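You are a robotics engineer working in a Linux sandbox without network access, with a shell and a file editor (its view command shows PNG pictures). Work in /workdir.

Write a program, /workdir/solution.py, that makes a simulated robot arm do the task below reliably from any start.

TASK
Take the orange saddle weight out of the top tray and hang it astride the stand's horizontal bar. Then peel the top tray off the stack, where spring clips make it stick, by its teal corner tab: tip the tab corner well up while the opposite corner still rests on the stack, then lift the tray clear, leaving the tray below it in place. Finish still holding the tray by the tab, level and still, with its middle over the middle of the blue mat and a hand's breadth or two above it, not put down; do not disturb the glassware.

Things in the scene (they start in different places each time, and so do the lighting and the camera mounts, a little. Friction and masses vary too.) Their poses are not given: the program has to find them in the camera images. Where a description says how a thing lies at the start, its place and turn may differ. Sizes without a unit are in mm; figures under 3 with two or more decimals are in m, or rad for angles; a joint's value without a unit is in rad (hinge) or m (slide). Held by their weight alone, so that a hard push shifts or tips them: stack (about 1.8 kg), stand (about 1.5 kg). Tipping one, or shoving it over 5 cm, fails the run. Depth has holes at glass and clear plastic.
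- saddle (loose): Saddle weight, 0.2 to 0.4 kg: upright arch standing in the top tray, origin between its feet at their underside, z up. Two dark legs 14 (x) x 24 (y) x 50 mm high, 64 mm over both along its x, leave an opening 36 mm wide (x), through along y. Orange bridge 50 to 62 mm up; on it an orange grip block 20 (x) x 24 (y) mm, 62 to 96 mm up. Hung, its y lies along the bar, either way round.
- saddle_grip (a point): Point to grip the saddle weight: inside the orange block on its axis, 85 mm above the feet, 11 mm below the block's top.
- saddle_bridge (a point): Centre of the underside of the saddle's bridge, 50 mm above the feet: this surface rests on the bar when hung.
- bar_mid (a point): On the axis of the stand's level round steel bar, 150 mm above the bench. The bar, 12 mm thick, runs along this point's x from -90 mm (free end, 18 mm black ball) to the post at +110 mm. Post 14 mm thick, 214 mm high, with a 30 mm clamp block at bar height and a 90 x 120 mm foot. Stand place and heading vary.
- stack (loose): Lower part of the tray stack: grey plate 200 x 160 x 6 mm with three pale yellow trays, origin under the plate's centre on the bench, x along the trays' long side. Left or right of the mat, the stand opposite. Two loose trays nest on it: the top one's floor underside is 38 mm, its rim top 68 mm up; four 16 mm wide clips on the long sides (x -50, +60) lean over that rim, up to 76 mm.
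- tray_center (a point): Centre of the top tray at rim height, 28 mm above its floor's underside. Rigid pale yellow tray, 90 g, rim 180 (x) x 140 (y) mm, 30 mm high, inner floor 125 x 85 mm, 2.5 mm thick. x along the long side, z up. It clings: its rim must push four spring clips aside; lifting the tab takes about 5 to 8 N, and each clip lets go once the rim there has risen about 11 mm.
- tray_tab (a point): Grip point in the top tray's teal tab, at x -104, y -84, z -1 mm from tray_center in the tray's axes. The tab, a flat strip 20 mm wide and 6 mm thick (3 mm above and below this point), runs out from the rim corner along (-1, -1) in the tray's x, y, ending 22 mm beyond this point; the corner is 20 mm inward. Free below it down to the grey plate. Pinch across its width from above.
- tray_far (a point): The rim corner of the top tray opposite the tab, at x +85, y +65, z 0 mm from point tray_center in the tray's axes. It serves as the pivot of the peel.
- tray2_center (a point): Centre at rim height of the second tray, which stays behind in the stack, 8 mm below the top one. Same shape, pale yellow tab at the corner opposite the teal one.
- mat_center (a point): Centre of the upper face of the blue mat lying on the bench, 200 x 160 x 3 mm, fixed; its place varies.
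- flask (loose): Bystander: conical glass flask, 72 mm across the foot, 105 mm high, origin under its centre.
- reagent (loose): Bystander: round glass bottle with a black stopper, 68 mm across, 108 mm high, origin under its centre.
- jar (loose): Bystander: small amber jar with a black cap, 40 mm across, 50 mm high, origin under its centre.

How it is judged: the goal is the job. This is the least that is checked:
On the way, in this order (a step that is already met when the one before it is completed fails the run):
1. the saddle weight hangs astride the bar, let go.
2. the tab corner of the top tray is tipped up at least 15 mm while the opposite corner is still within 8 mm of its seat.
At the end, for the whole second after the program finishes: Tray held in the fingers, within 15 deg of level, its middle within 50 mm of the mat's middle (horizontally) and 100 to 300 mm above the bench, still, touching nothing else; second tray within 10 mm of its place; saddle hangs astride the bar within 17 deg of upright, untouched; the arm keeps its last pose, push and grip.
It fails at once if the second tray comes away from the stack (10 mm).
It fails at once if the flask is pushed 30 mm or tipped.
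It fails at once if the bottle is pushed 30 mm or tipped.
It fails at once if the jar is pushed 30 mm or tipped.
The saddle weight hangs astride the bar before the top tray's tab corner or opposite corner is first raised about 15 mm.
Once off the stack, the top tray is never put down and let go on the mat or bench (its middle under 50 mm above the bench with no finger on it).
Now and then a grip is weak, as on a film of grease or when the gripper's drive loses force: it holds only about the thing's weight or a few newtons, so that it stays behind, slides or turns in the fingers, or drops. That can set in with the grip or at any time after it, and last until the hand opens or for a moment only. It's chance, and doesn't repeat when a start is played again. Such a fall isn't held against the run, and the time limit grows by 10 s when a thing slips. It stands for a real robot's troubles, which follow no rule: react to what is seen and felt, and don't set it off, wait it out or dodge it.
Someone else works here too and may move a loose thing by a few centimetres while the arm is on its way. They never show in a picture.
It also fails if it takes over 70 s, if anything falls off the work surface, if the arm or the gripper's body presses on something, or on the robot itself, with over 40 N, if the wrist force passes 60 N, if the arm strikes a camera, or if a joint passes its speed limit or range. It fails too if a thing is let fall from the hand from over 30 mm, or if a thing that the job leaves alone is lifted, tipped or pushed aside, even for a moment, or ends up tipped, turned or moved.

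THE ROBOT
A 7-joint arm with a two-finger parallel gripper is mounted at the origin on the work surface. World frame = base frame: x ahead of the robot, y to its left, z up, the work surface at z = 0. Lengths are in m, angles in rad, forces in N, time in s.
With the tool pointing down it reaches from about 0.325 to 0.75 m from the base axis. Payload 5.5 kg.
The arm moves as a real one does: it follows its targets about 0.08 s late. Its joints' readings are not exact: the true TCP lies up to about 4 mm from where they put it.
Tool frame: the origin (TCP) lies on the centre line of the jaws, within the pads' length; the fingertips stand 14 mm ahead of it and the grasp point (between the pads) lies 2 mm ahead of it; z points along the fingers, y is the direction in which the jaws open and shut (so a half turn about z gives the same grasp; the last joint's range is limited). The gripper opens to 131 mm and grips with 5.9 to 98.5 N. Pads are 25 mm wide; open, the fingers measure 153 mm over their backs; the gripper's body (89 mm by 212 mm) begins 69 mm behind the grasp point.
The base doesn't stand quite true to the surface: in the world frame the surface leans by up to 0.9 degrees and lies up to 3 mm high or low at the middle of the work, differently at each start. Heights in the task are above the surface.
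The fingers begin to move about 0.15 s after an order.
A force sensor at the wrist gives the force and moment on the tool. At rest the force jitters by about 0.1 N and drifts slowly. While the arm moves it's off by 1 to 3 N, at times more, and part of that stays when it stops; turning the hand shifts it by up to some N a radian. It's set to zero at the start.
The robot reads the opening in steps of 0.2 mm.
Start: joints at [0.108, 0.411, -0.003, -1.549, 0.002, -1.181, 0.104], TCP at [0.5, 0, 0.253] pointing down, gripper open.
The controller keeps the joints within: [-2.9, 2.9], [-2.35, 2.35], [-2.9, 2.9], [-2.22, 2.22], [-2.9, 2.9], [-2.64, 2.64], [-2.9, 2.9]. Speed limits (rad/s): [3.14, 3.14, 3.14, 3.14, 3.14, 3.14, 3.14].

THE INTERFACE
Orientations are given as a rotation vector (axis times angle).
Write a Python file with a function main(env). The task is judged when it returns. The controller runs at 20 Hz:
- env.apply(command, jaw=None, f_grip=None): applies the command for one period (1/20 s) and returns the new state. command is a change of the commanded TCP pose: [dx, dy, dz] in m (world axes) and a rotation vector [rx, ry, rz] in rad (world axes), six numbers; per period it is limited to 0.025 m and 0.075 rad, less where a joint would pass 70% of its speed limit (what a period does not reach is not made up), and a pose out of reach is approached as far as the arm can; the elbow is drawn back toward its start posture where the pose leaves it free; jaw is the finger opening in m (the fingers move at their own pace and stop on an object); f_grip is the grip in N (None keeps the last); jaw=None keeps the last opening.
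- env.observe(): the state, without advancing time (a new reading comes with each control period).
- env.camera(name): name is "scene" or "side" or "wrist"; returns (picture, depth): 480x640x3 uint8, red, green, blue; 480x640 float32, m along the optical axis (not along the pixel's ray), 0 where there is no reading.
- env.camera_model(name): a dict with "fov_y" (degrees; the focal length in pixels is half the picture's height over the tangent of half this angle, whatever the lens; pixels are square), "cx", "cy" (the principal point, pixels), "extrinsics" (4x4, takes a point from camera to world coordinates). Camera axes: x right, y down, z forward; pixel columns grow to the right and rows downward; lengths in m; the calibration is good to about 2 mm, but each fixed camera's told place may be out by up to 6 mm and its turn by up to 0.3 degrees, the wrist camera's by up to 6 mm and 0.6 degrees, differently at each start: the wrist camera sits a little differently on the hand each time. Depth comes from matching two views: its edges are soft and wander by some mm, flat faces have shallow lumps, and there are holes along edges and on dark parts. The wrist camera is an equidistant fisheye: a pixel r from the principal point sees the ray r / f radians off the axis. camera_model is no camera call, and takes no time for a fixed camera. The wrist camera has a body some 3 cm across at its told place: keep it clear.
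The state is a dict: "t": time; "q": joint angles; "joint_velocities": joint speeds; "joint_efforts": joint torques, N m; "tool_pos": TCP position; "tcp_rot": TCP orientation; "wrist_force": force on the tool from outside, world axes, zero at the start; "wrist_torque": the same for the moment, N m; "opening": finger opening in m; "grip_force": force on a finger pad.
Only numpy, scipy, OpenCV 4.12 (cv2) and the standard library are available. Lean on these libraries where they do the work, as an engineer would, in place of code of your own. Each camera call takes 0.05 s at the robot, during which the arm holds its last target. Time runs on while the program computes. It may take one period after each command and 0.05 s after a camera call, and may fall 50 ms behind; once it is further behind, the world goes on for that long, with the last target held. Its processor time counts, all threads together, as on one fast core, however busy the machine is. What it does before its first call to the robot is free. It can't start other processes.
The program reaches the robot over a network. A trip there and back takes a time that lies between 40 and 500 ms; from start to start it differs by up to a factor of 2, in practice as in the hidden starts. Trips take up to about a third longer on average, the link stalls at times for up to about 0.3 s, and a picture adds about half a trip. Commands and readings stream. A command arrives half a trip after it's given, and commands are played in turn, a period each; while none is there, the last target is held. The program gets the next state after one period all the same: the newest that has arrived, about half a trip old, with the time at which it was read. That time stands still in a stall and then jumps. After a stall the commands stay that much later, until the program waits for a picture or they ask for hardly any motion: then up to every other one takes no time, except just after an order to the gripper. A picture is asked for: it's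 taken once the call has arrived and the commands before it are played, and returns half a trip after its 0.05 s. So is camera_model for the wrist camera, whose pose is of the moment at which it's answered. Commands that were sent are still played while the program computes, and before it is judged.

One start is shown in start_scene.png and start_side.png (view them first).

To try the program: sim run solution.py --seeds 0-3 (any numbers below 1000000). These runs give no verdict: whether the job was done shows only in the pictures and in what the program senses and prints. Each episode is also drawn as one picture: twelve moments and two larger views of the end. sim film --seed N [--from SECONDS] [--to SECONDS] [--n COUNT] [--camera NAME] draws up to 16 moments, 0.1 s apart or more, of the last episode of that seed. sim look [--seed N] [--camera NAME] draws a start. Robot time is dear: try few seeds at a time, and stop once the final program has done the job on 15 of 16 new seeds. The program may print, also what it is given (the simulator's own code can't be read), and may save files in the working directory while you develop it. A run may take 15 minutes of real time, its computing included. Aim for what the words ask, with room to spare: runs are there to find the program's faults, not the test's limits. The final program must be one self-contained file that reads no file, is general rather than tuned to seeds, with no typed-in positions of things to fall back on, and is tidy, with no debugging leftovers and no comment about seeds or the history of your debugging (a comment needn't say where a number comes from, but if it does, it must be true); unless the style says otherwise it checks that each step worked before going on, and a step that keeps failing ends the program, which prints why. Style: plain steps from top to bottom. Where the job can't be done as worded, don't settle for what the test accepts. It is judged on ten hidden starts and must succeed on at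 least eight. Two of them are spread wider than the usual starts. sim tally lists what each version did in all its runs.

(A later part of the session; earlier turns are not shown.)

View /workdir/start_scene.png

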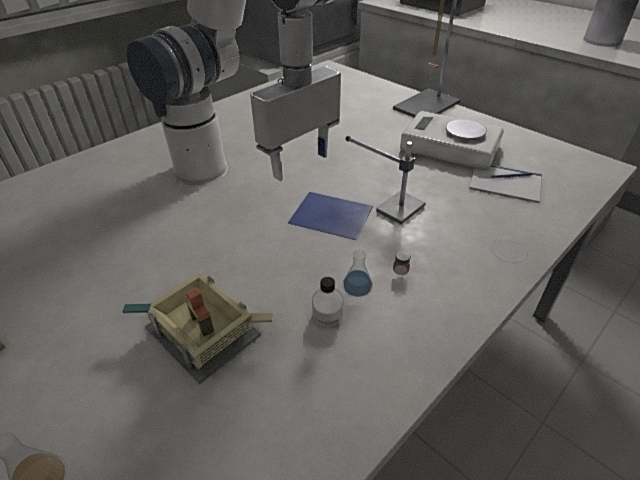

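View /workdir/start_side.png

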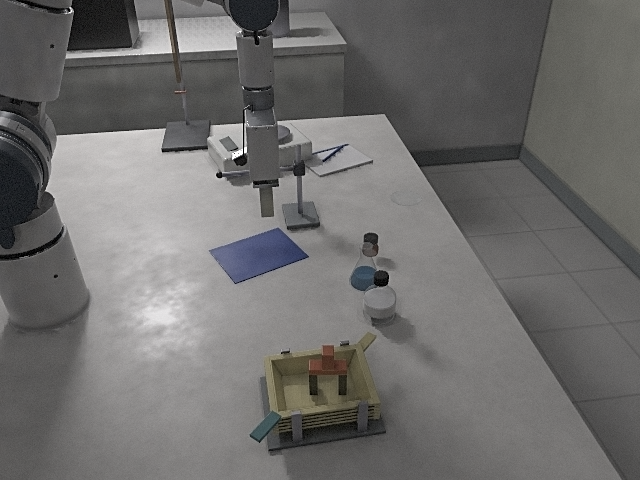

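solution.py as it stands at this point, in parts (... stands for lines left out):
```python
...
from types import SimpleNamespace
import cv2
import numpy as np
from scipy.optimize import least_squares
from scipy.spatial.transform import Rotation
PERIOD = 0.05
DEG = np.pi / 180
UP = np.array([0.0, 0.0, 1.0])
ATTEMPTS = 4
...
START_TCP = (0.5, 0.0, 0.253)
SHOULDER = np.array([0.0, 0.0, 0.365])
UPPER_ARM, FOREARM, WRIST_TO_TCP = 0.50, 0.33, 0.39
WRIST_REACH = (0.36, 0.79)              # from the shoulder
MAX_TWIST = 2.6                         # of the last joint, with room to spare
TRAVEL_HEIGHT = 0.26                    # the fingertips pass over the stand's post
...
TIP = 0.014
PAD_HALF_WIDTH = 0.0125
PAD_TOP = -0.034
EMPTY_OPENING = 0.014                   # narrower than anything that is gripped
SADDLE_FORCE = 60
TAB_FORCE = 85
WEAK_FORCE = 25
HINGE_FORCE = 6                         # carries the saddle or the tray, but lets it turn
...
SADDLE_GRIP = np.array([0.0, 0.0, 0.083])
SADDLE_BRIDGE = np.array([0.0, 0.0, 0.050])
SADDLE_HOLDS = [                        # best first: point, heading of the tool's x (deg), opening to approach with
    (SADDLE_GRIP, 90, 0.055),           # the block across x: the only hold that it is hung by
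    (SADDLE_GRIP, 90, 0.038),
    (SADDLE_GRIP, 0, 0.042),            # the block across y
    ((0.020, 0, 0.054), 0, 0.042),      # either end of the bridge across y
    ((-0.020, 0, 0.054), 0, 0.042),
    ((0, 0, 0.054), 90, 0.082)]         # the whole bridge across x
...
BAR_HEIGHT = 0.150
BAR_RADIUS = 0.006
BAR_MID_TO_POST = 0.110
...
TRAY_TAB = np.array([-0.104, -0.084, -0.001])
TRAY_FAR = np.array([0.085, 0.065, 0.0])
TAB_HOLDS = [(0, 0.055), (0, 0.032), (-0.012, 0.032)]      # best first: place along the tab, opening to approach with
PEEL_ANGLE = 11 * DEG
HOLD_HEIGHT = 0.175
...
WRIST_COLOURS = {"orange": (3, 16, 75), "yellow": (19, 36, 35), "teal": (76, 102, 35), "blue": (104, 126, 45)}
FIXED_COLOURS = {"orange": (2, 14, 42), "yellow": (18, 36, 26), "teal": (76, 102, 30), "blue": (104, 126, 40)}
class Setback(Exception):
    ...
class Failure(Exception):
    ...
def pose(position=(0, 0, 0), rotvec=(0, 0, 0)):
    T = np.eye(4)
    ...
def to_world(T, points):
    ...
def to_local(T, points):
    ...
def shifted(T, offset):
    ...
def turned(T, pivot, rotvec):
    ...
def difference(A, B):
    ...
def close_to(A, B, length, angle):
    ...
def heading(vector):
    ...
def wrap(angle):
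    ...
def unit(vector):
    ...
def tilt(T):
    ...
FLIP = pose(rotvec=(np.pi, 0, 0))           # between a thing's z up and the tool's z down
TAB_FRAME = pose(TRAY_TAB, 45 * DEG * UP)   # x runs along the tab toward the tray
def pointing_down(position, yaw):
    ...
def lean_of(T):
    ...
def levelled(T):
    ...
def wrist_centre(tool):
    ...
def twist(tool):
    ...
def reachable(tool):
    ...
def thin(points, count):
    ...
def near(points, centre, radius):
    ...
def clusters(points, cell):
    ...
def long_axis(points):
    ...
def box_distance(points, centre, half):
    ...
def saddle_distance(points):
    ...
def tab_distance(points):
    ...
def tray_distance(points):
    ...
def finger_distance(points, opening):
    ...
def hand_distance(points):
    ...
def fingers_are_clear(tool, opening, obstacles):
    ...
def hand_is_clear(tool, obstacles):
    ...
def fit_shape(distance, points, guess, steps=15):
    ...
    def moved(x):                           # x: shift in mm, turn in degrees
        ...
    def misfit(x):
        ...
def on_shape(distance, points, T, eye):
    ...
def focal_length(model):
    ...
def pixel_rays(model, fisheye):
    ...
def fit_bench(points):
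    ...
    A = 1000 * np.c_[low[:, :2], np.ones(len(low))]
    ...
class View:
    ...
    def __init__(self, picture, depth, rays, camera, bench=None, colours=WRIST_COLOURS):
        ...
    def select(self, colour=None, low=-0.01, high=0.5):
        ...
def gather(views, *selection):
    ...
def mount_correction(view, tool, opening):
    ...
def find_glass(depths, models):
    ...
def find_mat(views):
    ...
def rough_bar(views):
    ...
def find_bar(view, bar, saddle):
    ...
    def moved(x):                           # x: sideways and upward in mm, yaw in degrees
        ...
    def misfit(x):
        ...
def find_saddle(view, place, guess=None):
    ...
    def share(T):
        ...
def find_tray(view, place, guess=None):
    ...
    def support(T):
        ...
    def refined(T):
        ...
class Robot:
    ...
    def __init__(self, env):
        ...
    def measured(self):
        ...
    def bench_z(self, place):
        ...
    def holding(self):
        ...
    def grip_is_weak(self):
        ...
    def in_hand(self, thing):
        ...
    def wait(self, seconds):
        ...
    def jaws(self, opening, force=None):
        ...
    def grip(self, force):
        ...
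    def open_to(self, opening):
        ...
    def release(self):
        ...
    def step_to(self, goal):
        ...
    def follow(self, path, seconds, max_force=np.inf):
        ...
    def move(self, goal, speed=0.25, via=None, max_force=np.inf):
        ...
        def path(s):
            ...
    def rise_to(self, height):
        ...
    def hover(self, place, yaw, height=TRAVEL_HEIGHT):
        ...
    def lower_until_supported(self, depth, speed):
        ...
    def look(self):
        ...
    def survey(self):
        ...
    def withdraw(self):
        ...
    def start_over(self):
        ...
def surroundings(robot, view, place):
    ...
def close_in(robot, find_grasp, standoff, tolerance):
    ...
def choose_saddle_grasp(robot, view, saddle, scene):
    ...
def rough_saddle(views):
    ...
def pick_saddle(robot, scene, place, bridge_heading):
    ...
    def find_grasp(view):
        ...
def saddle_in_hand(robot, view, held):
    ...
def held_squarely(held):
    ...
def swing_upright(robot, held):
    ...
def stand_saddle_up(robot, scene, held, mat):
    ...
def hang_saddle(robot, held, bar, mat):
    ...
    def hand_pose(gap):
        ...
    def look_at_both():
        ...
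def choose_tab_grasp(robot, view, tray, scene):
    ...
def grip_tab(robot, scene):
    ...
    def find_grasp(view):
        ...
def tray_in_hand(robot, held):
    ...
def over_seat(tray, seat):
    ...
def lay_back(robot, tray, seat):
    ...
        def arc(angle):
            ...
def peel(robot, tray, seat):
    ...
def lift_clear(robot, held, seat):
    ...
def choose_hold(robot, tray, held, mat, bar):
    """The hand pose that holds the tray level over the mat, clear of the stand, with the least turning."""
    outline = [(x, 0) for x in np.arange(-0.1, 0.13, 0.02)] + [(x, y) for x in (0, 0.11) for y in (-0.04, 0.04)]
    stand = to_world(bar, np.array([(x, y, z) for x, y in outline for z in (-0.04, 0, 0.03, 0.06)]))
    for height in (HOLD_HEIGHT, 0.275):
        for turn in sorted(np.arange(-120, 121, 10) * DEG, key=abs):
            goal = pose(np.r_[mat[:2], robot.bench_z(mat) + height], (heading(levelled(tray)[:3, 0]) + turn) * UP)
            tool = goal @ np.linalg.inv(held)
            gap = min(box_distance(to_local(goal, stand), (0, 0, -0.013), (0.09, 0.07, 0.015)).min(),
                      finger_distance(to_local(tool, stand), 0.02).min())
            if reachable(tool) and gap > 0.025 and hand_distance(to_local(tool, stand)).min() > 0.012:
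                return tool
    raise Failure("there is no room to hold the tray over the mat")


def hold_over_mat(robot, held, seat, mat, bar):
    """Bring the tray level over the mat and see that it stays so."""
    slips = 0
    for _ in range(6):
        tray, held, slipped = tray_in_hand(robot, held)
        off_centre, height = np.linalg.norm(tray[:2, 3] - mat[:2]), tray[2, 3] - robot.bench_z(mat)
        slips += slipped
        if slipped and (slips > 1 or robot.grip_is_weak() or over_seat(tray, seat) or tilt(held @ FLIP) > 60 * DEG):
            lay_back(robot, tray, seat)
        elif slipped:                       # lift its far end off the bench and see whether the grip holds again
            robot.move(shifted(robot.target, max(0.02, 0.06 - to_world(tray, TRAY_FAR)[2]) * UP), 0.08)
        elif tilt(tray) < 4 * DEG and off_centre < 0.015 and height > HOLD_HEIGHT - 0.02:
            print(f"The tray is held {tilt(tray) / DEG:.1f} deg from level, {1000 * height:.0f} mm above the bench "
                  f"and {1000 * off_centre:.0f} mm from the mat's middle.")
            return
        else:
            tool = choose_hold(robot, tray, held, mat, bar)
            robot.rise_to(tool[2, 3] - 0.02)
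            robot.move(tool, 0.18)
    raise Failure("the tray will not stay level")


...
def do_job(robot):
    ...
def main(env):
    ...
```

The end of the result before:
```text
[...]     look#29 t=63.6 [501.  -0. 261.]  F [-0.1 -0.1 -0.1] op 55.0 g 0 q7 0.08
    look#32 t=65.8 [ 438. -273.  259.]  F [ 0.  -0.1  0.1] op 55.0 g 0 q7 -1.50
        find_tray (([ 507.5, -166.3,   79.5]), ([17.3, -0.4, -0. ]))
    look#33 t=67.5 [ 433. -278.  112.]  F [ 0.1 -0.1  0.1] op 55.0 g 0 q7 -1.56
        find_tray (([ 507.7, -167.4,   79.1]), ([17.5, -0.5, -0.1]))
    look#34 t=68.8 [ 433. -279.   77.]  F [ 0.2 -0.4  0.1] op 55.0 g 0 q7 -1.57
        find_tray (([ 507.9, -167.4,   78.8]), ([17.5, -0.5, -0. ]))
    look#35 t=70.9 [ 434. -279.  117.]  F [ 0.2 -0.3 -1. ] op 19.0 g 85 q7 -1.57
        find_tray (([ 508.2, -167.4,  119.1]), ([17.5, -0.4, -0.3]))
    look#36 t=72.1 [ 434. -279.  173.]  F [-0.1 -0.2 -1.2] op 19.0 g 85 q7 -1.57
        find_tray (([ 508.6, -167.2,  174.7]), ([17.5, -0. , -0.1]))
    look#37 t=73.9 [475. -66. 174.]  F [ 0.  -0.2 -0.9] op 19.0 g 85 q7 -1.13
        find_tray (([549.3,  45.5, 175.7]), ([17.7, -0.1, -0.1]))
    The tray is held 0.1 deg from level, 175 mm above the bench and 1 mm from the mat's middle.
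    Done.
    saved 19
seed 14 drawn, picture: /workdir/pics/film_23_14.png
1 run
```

```bash
cd /workdir; python3 - <<'E'
import re
s=open('solution.py').read()
for n in set(re.findall(r'^\s*def (\w+)',s,re.M))|set(re.findall(r'^([A-Z_]+) =',s,re.M)):
    if len(re.findall(r'\b'+n+r'\b',s))<2: print('unused',n)
E
awk 'length>120' solution.py; md5sum solution.py; sim run solution.py --seeds 100-107
```

```text
unused main
508da768ac6577acc133c5c2ae8bb9ce  solution.py
seed 100: ran (33.82 s, 0.07 s of it while the program computed)
  peaks (forces smoothed over 0.04 s; joint_speed as a share of its limit): {'wrist_N': 4.94, 'joint_speed': 0.36}
  printed:
    The saddle hangs 0.7 deg from upright, 1.7 mm off centre.
    The tab is 46 mm up, the far corner 0.4 mm.
    The tray is held 0.2 deg from level, 174 mm above the bench and 1 mm from the mat's middle.
    Done.
seed 101: ran (34.64 s)
  peaks (forces smoothed over 0.04 s; joint_speed as a share of its limit): {'wrist_N': 6.76, 'joint_speed': 0.53}
  printed:
    The saddle hangs 1.0 deg from upright, -1.0 mm off centre.
    The tab is 50 mm up, the far corner 0.3 mm.
    The tray is held 0.1 deg from level, 174 mm above the bench and 0 mm from the mat's middle.
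    Done.
seed 102: ran (36.76 s, 0.05 s of it while the program computed)
  peaks (forces smoothed over 0.04 s; joint_speed as a share of its limit): {'wrist_N': 4.19, 'joint_speed': 0.3}; upsets: ['stand was moved 26 mm at 12.9 s']
  printed:
    The saddle hangs 1.3 deg from upright, -0.6 mm off centre.
    The tab is 49 mm up, the far corner 0.4 mm.
    The tray is held 0.2 deg from level, 175 mm above the bench and 0 mm from the mat's middle.
    Done.
seed 103: ran (38.24 s, 0.07 s of it while the program computed)
  peaks (forces smoothed over 0.04 s; joint_speed as a share of its limit): {'wrist_N': 8.41, 'joint_speed': 0.44}; upsets: ['stand was moved 18 mm at 12.6 s']
  printed:
    The saddle hangs 0.8 deg from upright, -1.0 mm off centre.
    The tab is 50 mm up, the far corner 0.5 mm.
    The tray is held 0.1 deg from level, 174 mm above the bench and 2 mm from the mat's middle.
    Done.
seed 104: ran (34.18 s, 0.06 s of it while the program computed)
  peaks (forces smoothed over 0.04 s; joint_speed as a share of its limit): {'wrist_N': 5.45, 'joint_speed': 0.31}
  printed:
    The saddle hangs 0.7 deg from upright, 1.2 mm off centre.
    The tab is 48 mm up, the far corner -0.2 mm.
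    The tray is held 0.0 deg from level, 174 mm above the bench and 0 mm from the mat's middle.
    Done.
seed 105: ran (39.07 s, 0.06 s of it while the program computed)
  peaks (forces smoothed over 0.04 s; joint_speed as a share of its limit): {'wrist_N': 6.01, 'joint_speed': 0.57}; upsets: ['stand was moved 29 mm at 17.8 s']
  printed:
    The saddle hangs 2.1 deg from upright, 0.2 mm off centre.
    The tab is 47 mm up, the far corner -0.1 mm.
    The tray is held 0.1 deg from level, 175 mm above the bench and 1 mm from the mat's middle.
    Done.
seed 106: ran (34.04 s, 0.11 s of it while the program computed)
  peaks (forces smoothed over 0.04 s; joint_speed as a share of its limit): {'wrist_N': 5.77, 'joint_speed': 0.48}
  printed:
    The saddle hangs 1.7 deg from upright, -0.7 mm off centre.
    The tab is 51 mm up, the far corner 0.0 mm.
    The tray is held 0.1 deg from level, 175 mm above the bench and 1 mm from the mat's middle.
    Done.
seed 107: ran (34.39 s, 0.05 s of it while the program computed)
  peaks (forces smoothed over 0.04 s; joint_speed as a share of its limit): {'wrist_N': 4.54, 'joint_speed': 0.32}
  printed:
    The saddle hangs 1.3 deg from upright, -0.8 mm off centre.
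    The tab is 48 mm up, the far corner -0.1 mm.
    The tray is held 0.2 deg from level, 173 mm above the bench and 1 mm from the mat's middle.
    Done.
seed 100 drawn, picture: /workdir/pics/film_31_100.png
seed 101 drawn, picture: /workdir/pics/film_31_101.png
seed 102 drawn, picture: /workdir/pics/film_31_102.png
seed 103 drawn, picture: /workdir/pics/film_31_103.png
seed 104 drawn, picture: /workdir/pics/film_31_104.png
seed 105 drawn, picture: /workdir/pics/film_31_105.png
seed 106 drawn, picture: /workdir/pics/film_31_106.png
seed 107 drawn, picture: /workdir/pics/film_31_107.png
8 run
```

```bash
cd /workdir; sim run solution.py --seeds 108-115 | grep -v drawn; python3 - <<'E'
import cv2,numpy as np,glob,os
ims=[]
for s in range(100,116):
    f=max(glob.glob(f'pics/film_*_{s}.png'),key=os.path.getmtime);im=cv2.imread(f)[675:,600:];im=cv2.resize(im,(480,360),interpolation=cv2.INTER_AREA)
    cv2.putText(im,str(s),(400,30),0,1,(0,0,255),2);ims.append(im)
cv2.imwrite('m.png',np.vstack([np.hstack(ims[i:i+4]) for i in range(0,16,4)]))
E
```

View /workdir/m.png

```text
seed 108: ran (33.74 s, 0.06 s of it while the program computed)
  peaks (forces smoothed over 0.04 s; joint_speed as a share of its limit): {'wrist_N': 6.84, 'joint_speed': 0.29}; upsets: ['stand was moved 27 mm at 10.9 s']
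  printed:
    The saddle hangs 2.1 deg from upright, 2.4 mm off centre.
    The tab is 52 mm up, the far corner 1.2 mm.
    The tray is held 0.0 deg from level, 174 mm above the bench and 0 mm from the mat's middle.
    Done.
seed 109: ran (36.23 s, 0.06 s of it while the program computed)
  peaks (forces smoothed over 0.04 s; joint_speed as a share of its limit): {'wrist_N': 5.54, 'joint_speed': 0.39}
  printed:
    The saddle hangs 0.7 deg from upright, -1.3 mm off centre.
    The tab is 48 mm up, the far corner 0.2 mm.
    The tray is held 0.2 deg from level, 275 mm above the bench and 1 mm from the mat's middle.
    Done.
seed 110: ran (33.31 s, 0.07 s of it while the program computed)
  peaks (forces smoothed over 0.04 s; joint_speed as a share of its limit): {'wrist_N': 4.76, 'joint_speed': 0.41}
  printed:
    The saddle hangs 1.7 deg from upright, -0.8 mm off centre.
    The tab is 52 mm up, the far corner -0.1 mm.
    The tray is held 0.2 deg from level, 174 mm above the bench and 1 mm from the mat's middle.
    Done.
seed 111: ran (39.61 s, 0.06 s of it while the program computed)
  peaks (forces smoothed over 0.04 s; joint_speed as a share of its limit): {'wrist_N': 4.14, 'joint_speed': 0.46}
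  printed:
    The saddle hangs 2.8 deg from upright, 0.2 mm off centre.
    The tab is 48 mm up, the far corner -0.1 mm.
    The tray is held 0.1 deg from level, 175 mm above the bench and 1 mm from the mat's middle.
    Done.
seed 112: ran (48.93 s, 0.11 s of it while the program computed)
  peaks (forces smoothed over 0.04 s; joint_speed as a share of its limit): {'wrist_N': 7.58, 'joint_speed': 0.29}
  printed:
    The saddle hangs 1.0 deg from upright, 0.1 mm off centre.
    Tray: the tab has slipped from the fingers.
    The tab is 49 mm up, the far corner 1.1 mm.
    The tray is held 0.0 deg from level, 274 mm above the bench and 2 mm from the mat's middle.
    Done.
seed 113: ran (35.34 s, 0.05 s of it while the program computed)
  peaks (forces smoothed over 0.04 s; joint_speed as a share of its limit): {'wrist_N': 5.82, 'joint_speed': 0.31}
  printed:
    The saddle hangs 1.9 deg from upright, 0.4 mm off centre.
    The tab is 49 mm up, the far corner -0.4 mm.
    The tray is held 0.1 deg from level, 174 mm above the bench and 1 mm from the mat's middle.
    Done.
seed 114: ran (35.12 s, 0.06 s of it while the program computed)
  peaks (forces smoothed over 0.04 s; joint_speed as a share of its limit): {'wrist_N': 5.25, 'joint_speed': 0.49}
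  printed:
    The saddle hangs 0.6 deg from upright, -0.8 mm off centre.
    The tab is 50 mm up, the far corner 0.1 mm.
    The tray is held 0.0 deg from level, 174 mm above the bench and 0 mm from the mat's middle.
    Done.
seed 115: ran (37.36 s, 0.07 s of it while the program computed)
  peaks (forces smoothed over 0.04 s; joint_speed as a share of its limit): {'wrist_N': 4.13, 'joint_speed': 0.52}
  printed:
    The saddle hangs 1.8 deg from upright, -0.5 mm off centre.
    The tab is 49 mm up, the far corner 0.1 mm.
    The tray is held 0.1 deg from level, 175 mm above the bench and 1 mm from the mat's middle.
    Done.
8 run
```

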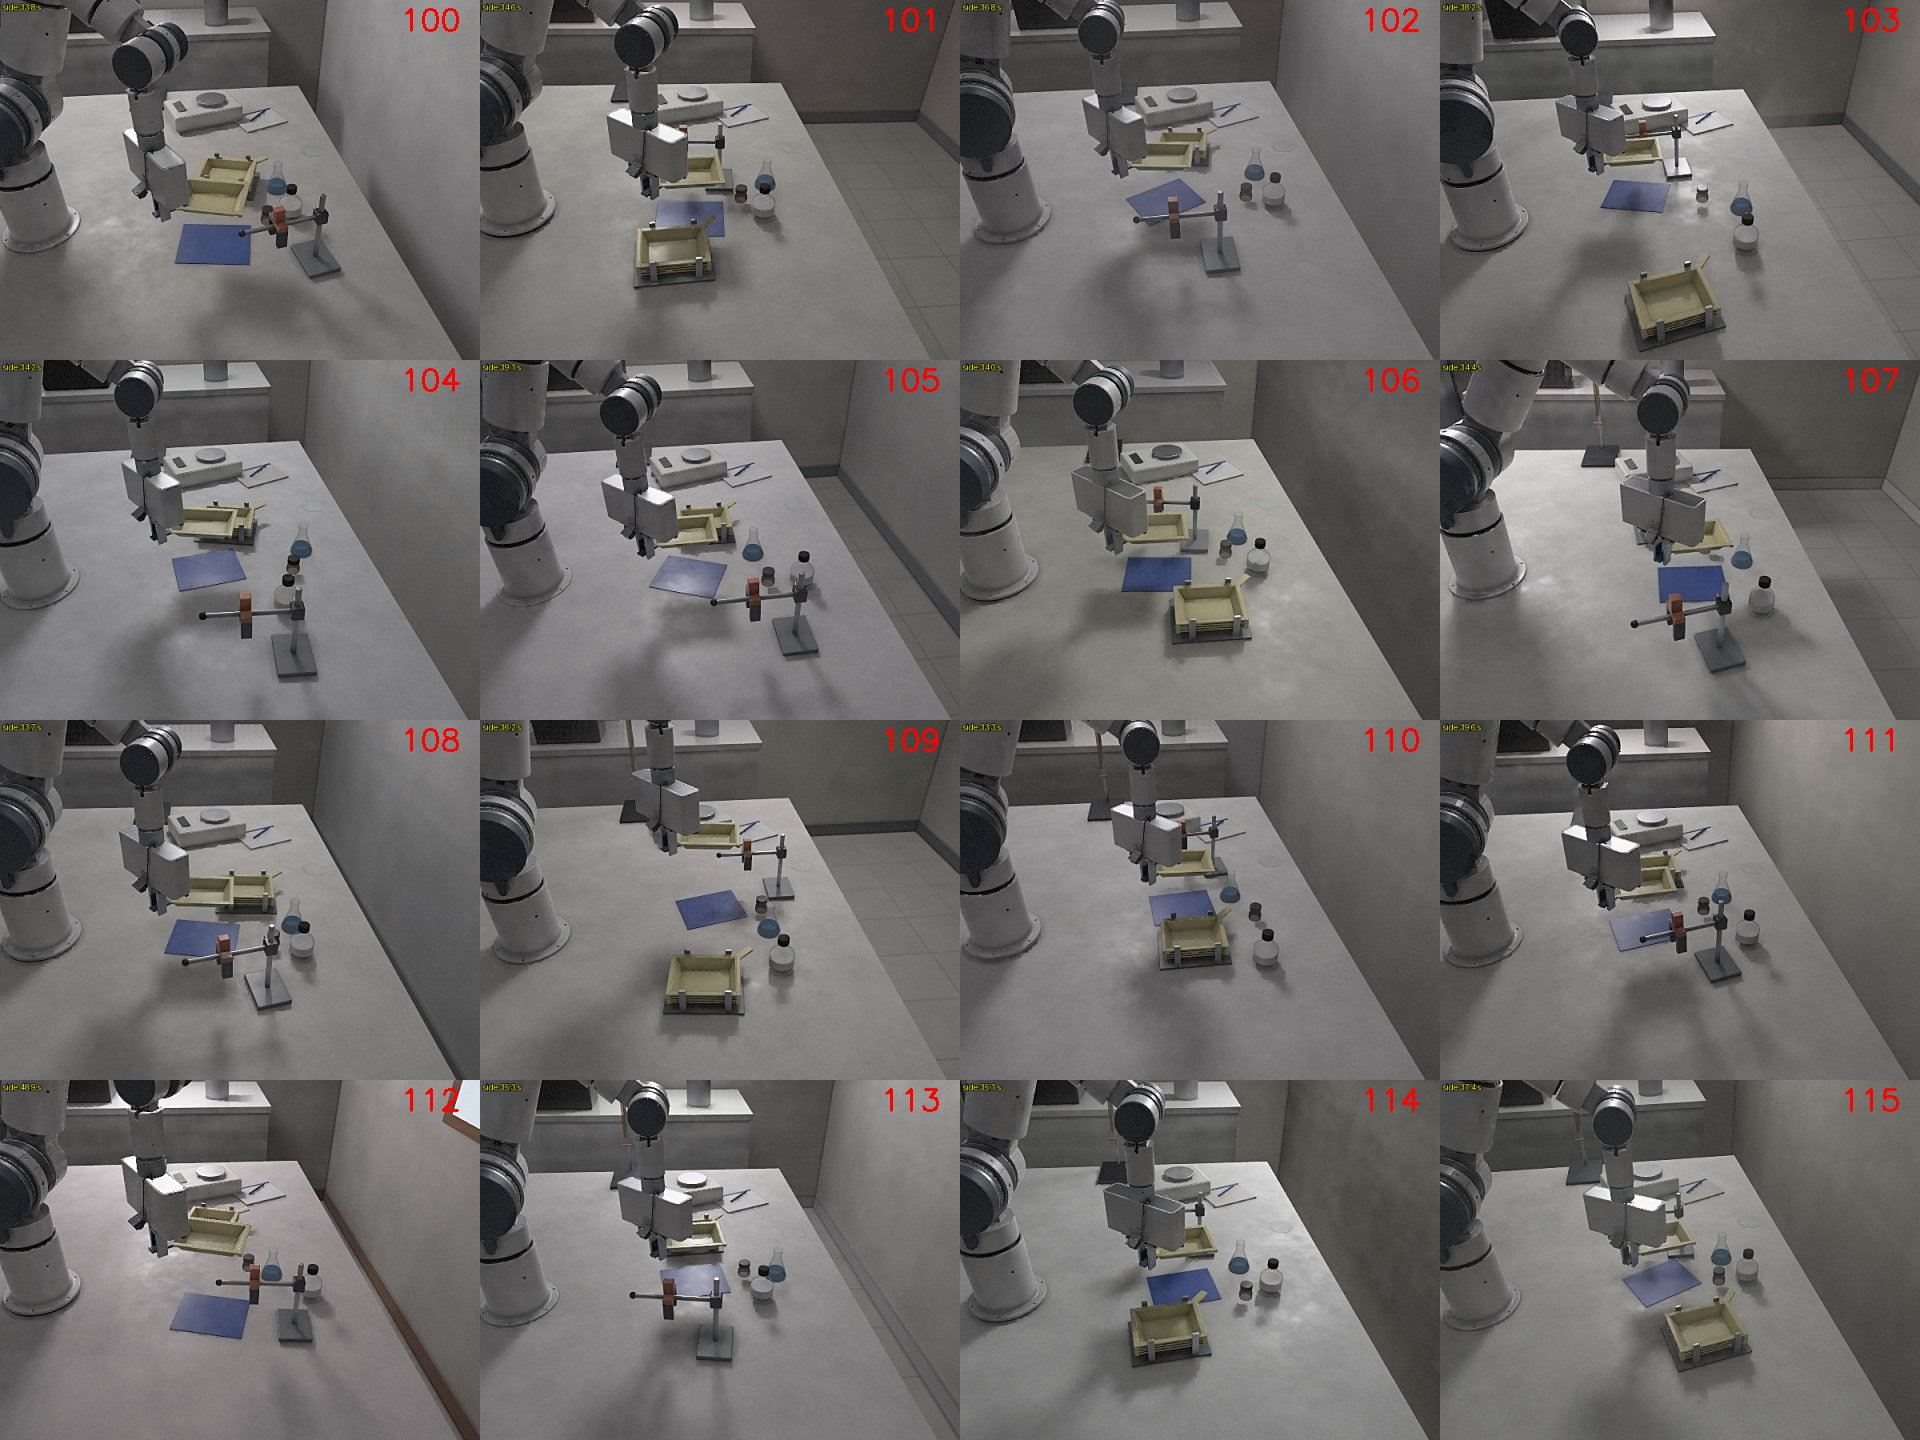

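```bash
cd /workdir; python3 - <<'E'
s=open('solution.py').read()
def rep(a,b):
    global s
    assert s.count(a)==1,a
    s=s.replace(a,b)
rep('''    outline = [(x, 0) for x in np.arange(-0.1, 0.13, 0.02)] + [(x, y) for x in (0, 0.11) for y in (-0.04, 0.04)]
    stand = to_world(bar, np.array([(x, y, z) for x, y in outline for z in (-0.04, 0, 0.03, 0.06)]))
    for height in (HOLD_HEIGHT, 0.275):
''','''    rod = [(x, 0, 0.009) for x in np.arange(-0.1, 0.13, 0.01)]
    saddle = [(x, y, z) for x in (-0.012, 0.012) for y, z in ((-0.032, 0.018), (0, 0.052), (0.032, 0.018))]
    post = [(BAR_MID_TO_POST, y, z) for y, z in ((-0.05, 0.005), (0, 0.035), (0, 0.064), (0.05, 0.005))]
    stand = to_world(bar, np.array(rod + saddle + post))
    for height in (HOLD_HEIGHT, 0.215, 0.275):      # beside the stand, over its bar, or over its post
''')
rep("robot.rise_to(tool[2, 3] - 0.02)","robot.rise_to(tool[2, 3] - 0.008)")
open('solution.py','w').write(s)
E
md5sum solution.py; sim run solution.py --seeds 109 | grep -v drawn;  sim run solution.py --seeds 112
```

```text
b5a8ee0d4f525400f42a2ebebd0b3625  solution.py
seed 109: ran (35.92 s, 0.06 s of it while the program computed)
  peaks (forces smoothed over 0.04 s; joint_speed as a share of its limit): {'wrist_N': 5.63, 'joint_speed': 0.39}
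  printed:
    The saddle hangs 1.9 deg from upright, -0.7 mm off centre.
    The tab is 49 mm up, the far corner 0.2 mm.
    The tray is held 0.1 deg from level, 215 mm above the bench and 0 mm from the mat's middle.
    Done.
1 run
seed 112: ran (36.45 s, 0.05 s of it while the program computed)
  peaks (forces smoothed over 0.04 s; joint_speed as a share of its limit): {'wrist_N': 7.58, 'joint_speed': 0.39}
  printed:
    The saddle hangs 1.0 deg from upright, 0.1 mm off centre.
    The tab is 50 mm up, the far corner 0.6 mm.
    The tray is held 0.1 deg from level, 214 mm above the bench and 0 mm from the mat's middle.
    Done.
seed 112 drawn, picture: /workdir/pics/film_41_112.png
1 run
```

```bash
cd /workdir; sim run solution.py --seeds 200-207 | grep -v drawn | sed 's/(forces.*limit)//'
```

```text
seed 200: ran (35.41 s, 0.05 s of it while the program computed)
  peaks : {'wrist_N': 4.4, 'joint_speed': 0.28}
  printed:
    The saddle hangs 0.7 deg from upright, -1.4 mm off centre.
    The tab is 50 mm up, the far corner 0.3 mm.
    The tray is held 0.1 deg from level, 175 mm above the bench and 0 mm from the mat's middle.
    Done.
seed 201: ran (34.87 s, 0.06 s of it while the program computed)
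  peaks : {'wrist_N': 6.93, 'joint_speed': 0.3}
  printed:
    The saddle hangs 0.9 deg from upright, 0.9 mm off centre.
    The tab is 51 mm up, the far corner 0.1 mm.
    The tray is held 0.0 deg from level, 175 mm above the bench and 1 mm from the mat's middle.
    Done.
seed 202: ran (34.17 s, 0.05 s of it while the program computed)
  peaks : {'wrist_N': 9.0, 'joint_speed': 0.59}
  printed:
    The saddle hangs 2.6 deg from upright, -0.9 mm off centre.
    The tab is 48 mm up, the far corner 0.1 mm.
    The tray is held 0.1 deg from level, 175 mm above the bench and 1 mm from the mat's middle.
    Done.
seed 203: ran (36.04 s, 0.06 s of it while the program computed)
  peaks : {'wrist_N': 6.0, 'joint_speed': 0.27}; upsets: ['stand was moved 23 mm at 14.8 s']
  printed:
    The saddle hangs 1.0 deg from upright, 0.8 mm off centre.
    The tab is 49 mm up, the far corner -0.2 mm.
    The tray is held 0.2 deg from level, 213 mm above the bench and 1 mm from the mat's middle.
    Done.
seed 204: ran (35.88 s, 0.07 s of it while the program computed)
  peaks : {'wrist_N': 4.97, 'joint_speed': 0.26}
  printed:
    The saddle hangs 1.4 deg from upright, -1.3 mm off centre.
    The tab is 48 mm up, the far corner 0.3 mm.
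    The tray is held 0.1 deg from level, 174 mm above the bench and 1 mm from the mat's middle.
    Done.
seed 205: ran (37.44 s, 0.06 s of it while the program computed)
  peaks : {'wrist_N': 9.24, 'joint_speed': 0.27}; upsets: ['stand was moved 21 mm at 13.0 s']
  printed:
    The saddle hangs 1.5 deg from upright, -0.6 mm off centre.
    The tab is 49 mm up, the far corner -0.2 mm.
    The tray is held 0.2 deg from level, 175 mm above the bench and 1 mm from the mat's middle.
    Done.
seed 206: ran (45.43 s, 0.12 s of it while the program computed)
  peaks : {'wrist_N': 5.26, 'joint_speed': 0.33}; upsets: ['stand was moved 22 mm at 13.8 s']
  printed:
    The saddle hangs 1.2 deg from upright, -2.2 mm off centre.
    Tray: the tab has slipped from the fingers.
    The tab is 49 mm up, the far corner 0.3 mm.
    The tray is held 0.0 deg from level, 175 mm above the bench and 1 mm from the mat's middle.
    Done.
seed 207: ran (36.64 s, 0.06 s of it while the program computed)
  peaks : {'wrist_N': 5.04, 'joint_speed': 0.27}; upsets: ['stand was moved 16 mm at 11.0 s']
  printed:
    The saddle hangs 0.8 deg from upright, -0.6 mm off centre.
    The tab is 47 mm up, the far corner -0.5 mm.
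    The tray is held 0.1 deg from level, 214 mm above the bench and 1 mm from the mat's middle.
    Done.
8 run
```

```bash
cd /workdir; sim run solution.py --seeds 208-215 | grep -v drawn | sed 's/(forces.*limit)//'; python3 - <<'E'
import cv2,numpy as np,glob,os
ims=[]
for s in range(200,216):
    f=max(glob.glob(f'pics/film_*_{s}.png'),key=os.path.getmtime);I=cv2.imread(f)
    im=np.vstack([cv2.resize(I[675:,600:],(480,360),interpolation=cv2.INTER_AREA),cv2.resize(np.hstack([I[:225,:300],I[450:675,900:]]),(480,180),interpolation=cv2.INTER_AREA)])
    cv2.putText(im,str(s),(400,30),0,1,(0,0,255),2);ims.append(im)
cv2.imwrite('m.png',np.vstack([np.hstack(ims[i:i+4]) for i in range(0,16,4)]))
E
sim tally | tail -8
```

View /workdir/m.png

```text
seed 208: ran (37.61 s, 0.07 s of it while the program computed)
  peaks : {'wrist_N': 6.84, 'joint_speed': 0.31}
  printed:
    The saddle hangs 1.5 deg from upright, 1.0 mm off centre.
    The tab is 49 mm up, the far corner -0.1 mm.
    The tray is held 0.1 deg from level, 174 mm above the bench and 1 mm from the mat's middle.
    Done.
seed 209: ran (35.01 s, 0.05 s of it while the program computed)
  peaks : {'wrist_N': 4.38, 'joint_speed': 0.42}
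  printed:
    The saddle hangs 1.1 deg from upright, -1.0 mm off centre.
    The tab is 47 mm up, the far corner 0.4 mm.
    The tray is held 0.2 deg from level, 176 mm above the bench and 0 mm from the mat's middle.
    Done.
seed 210: ran (35.4 s, 0.07 s of it while the program computed)
  peaks : {'wrist_N': 4.97, 'joint_speed': 0.4}; upsets: ['stand was moved 23 mm at 13.7 s']
  printed:
    The saddle hangs 2.0 deg from upright, 1.1 mm off centre.
    The tab is 48 mm up, the far corner 0.2 mm.
    The tray is held 0.1 deg from level, 175 mm above the bench and 1 mm from the mat's middle.
    Done.
seed 211: ran (35.36 s, 0.06 s of it while the program computed)
  peaks : {'wrist_N': 7.72, 'joint_speed': 0.28}; upsets: ['stand was moved 22 mm at 14.9 s']
  printed:
    The saddle hangs 1.3 deg from upright, -0.6 mm off centre.
    The tab is 49 mm up, the far corner -0.1 mm.
    The tray is held 0.2 deg from level, 175 mm above the bench and 0 mm from the mat's middle.
    Done.
seed 212: ran (35.62 s, 0.07 s of it while the program computed)
  peaks : {'wrist_N': 8.2, 'joint_speed': 0.4}
  printed:
    The saddle hangs 1.7 deg from upright, -0.5 mm off centre.
    The tab is 47 mm up, the far corner 0.4 mm.
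    The tray is held 0.1 deg from level, 175 mm above the bench and 1 mm from the mat's middle.
    Done.
seed 213: ran (33.92 s, 0.06 s of it while the program computed)
  peaks : {'wrist_N': 4.62, 'joint_speed': 0.47}
  printed:
    The saddle hangs 0.9 deg from upright, 0.7 mm off centre.
    The tab is 51 mm up, the far corner -0.0 mm.
    The tray is held 0.0 deg from level, 175 mm above the bench and 1 mm from the mat's middle.
    Done.
seed 214: ran (36.14 s, 0.06 s of it while the program computed)
  peaks : {'wrist_N': 3.95, 'joint_speed': 0.32}; upsets: ['stand was moved 24 mm at 12.8 s']
  printed:
    The saddle hangs 1.1 deg from upright, 1.0 mm off centre.
    The tab is 51 mm up, the far corner -0.3 mm.
    The tray is held 0.1 deg from level, 174 mm above the bench and 1 mm from the mat's middle.
    Done.
seed 215: ran (33.72 s, 0.06 s of it while the program computed)
  peaks : {'wrist_N': 5.27, 'joint_speed': 0.51}; upsets: ['stand was moved 25 mm at 10.9 s']
  printed:
    The saddle hangs 1.2 deg from upright, -1.2 mm off centre.
    The tab is 44 mm up, the far corner 0.6 mm.
    The tray is held 0.1 deg from level, 175 mm above the bench and 1 mm from the mat's middle.
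    Done.
8 run
version 8, dev.py: 3 runs, on seeds 10-12; peak wrist force 10 N, highest fall 159 mm, largest shift of a thing to be left alone 42 mm
version 9, dev.py: 2 runs, on seeds 10,12; peak wrist force 8 N, highest fall 155 mm, largest shift of a thing to be left alone 0 mm
version 10, dev.py: 1 runs, on seeds 13; peak wrist force 6 N, highest fall 0 mm, largest shift of a thing to be left alone 0 mm
version 11, dev.py: 1 runs, on seeds 14; peak wrist force 71 N, highest fall 150 mm, largest shift of a thing to be left alone 8 mm
version 12, dev.py: 2 runs, on seeds 14-15; peak wrist force 15 N, highest fall 26 mm, largest shift of a thing to be left alone 5 mm
version 13, dev.py: 1 runs, on seeds 14; peak wrist force 12 N, highest fall 7 mm, largest shift of a thing to be left alone 4 mm
version 14, solution.py: 16 runs, on seeds 100-115; peak wrist force 8 N, highest fall 0 mm, largest shift of a thing to be left alone 1 mm
version 15, solution.py as it stands: 18 runs, on seeds 109,112,200-215; peak wrist force 9 N, highest fall 0 mm, largest shift of a thing to be left alone 2 mm
```

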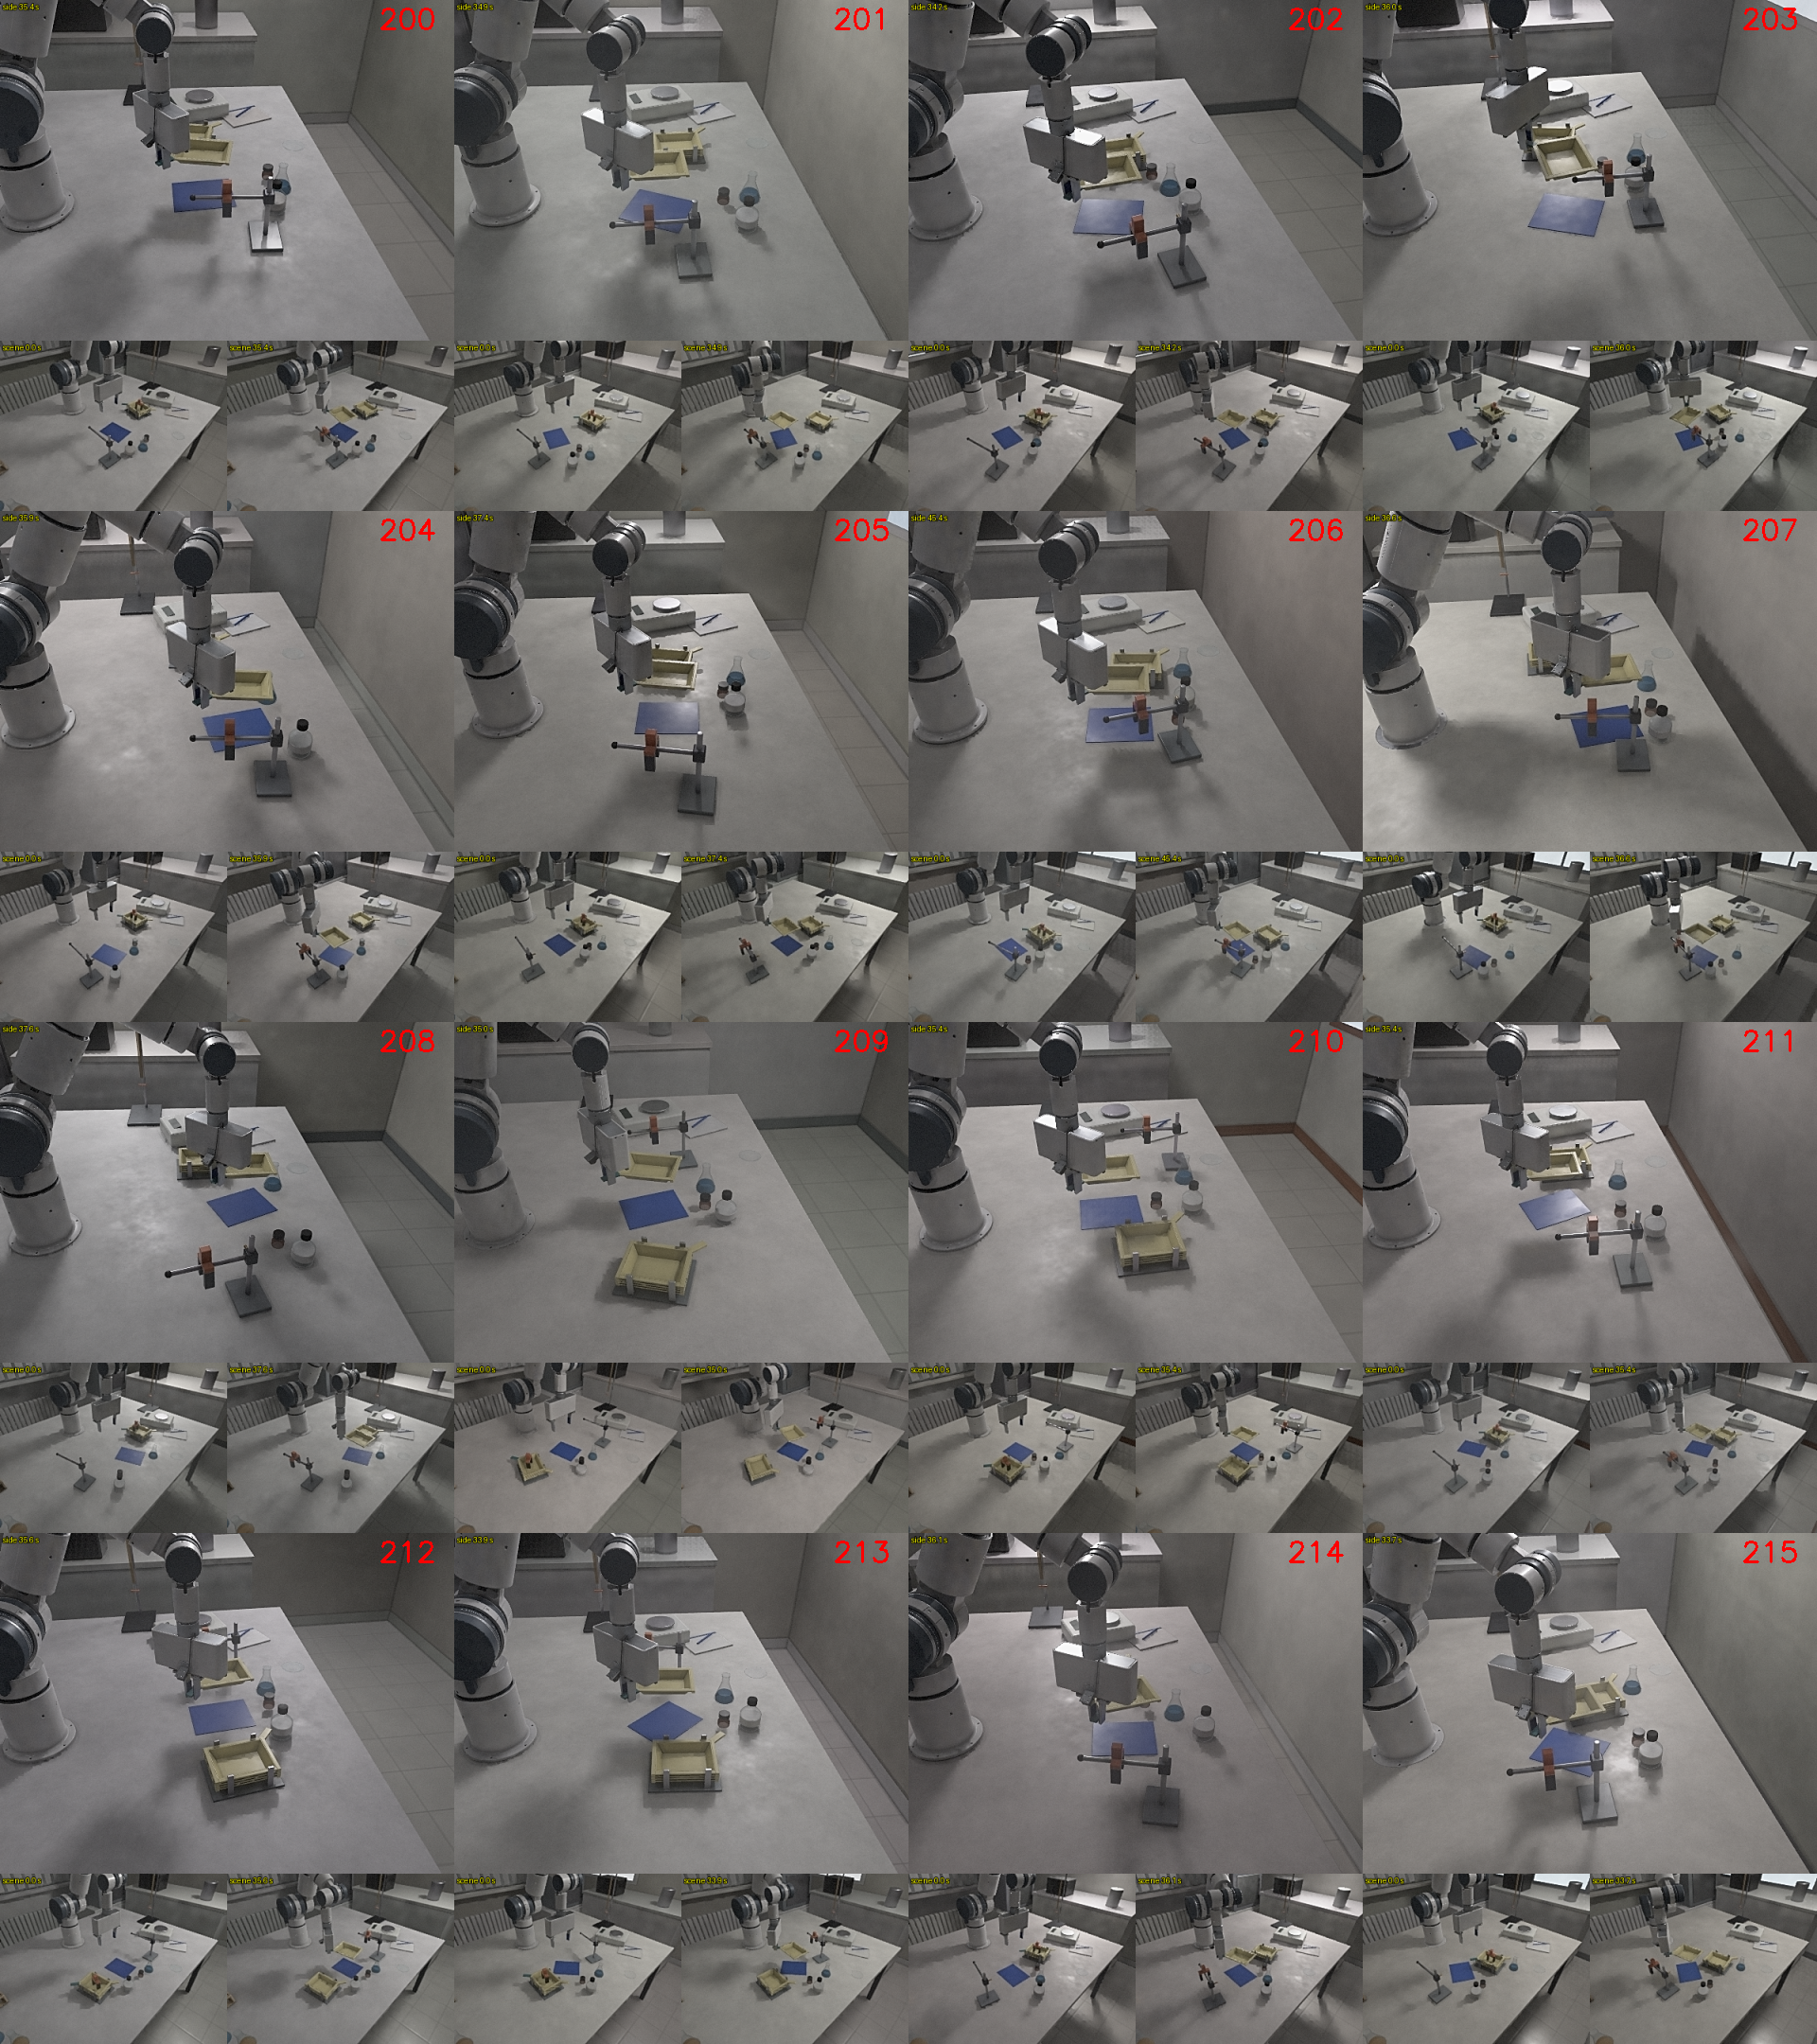

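```bash
cd /workdir; sim tally; md5sum solution.py; grep -n -i "seed\|debug\|open(\|pickle" solution.py; rm -rf d dev.py a.py m*.png __pycache__ grab.py inj.py wrap.py viz.py rep.py lg.py pics.py; ls
```

```text
versions 1-3: 7 runs
version 4, dev.py: 2 runs, on seeds 6-7; peak wrist force 6 N, highest fall 174 mm, largest shift of a thing to be left alone 0 mm
version 5, dev.py: 1 runs, on seeds 8; peak wrist force 8 N, highest fall 104 mm, largest shift of a thing to be left alone 0 mm
version 6, dev.py: 1 runs, on seeds 9; peak wrist force 7 N, highest fall 0 mm, largest shift of a thing to be left alone 4 mm
version 7, dev.py: 2 runs, on seeds 10-11; peak wrist force 17 N, highest fall 143 mm, largest shift of a thing to be left alone 1 mm
version 8, dev.py: 3 runs, on seeds 10-12; peak wrist force 10 N, highest fall 159 mm, largest shift of a thing to be left alone 42 mm
version 9, dev.py: 2 runs, on seeds 10,12; peak wrist force 8 N, highest fall 155 mm, largest shift of a thing to be left alone 0 mm
version 10, dev.py: 1 runs, on seeds 13; peak wrist force 6 N, highest fall 0 mm, largest shift of a thing to be left alone 0 mm
version 11, dev.py: 1 runs, on seeds 14; peak wrist force 71 N, highest fall 150 mm, largest shift of a thing to be left alone 8 mm
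version 12, dev.py: 2 runs, on seeds 14-15; peak wrist force 15 N, highest fall 26 mm, largest shift of a thing to be left alone 5 mm
version 13, dev.py: 1 runs, on seeds 14; peak wrist force 12 N, highest fall 7 mm, largest shift of a thing to be left alone 4 mm
version 14, solution.py: 16 runs, on seeds 100-115; peak wrist force 8 N, highest fall 0 mm, largest shift of a thing to be left alone 1 mm
version 15, solution.py as it stands: 18 runs, on seeds 109,112,200-215; peak wrist force 9 N, highest fall 0 mm, largest shift of a thing to be left alone 2 mm
b5a8ee0d4f525400f42a2ebebd0b3625  solution.py
pics
solution.py
start_scene.png
start_side.png
```

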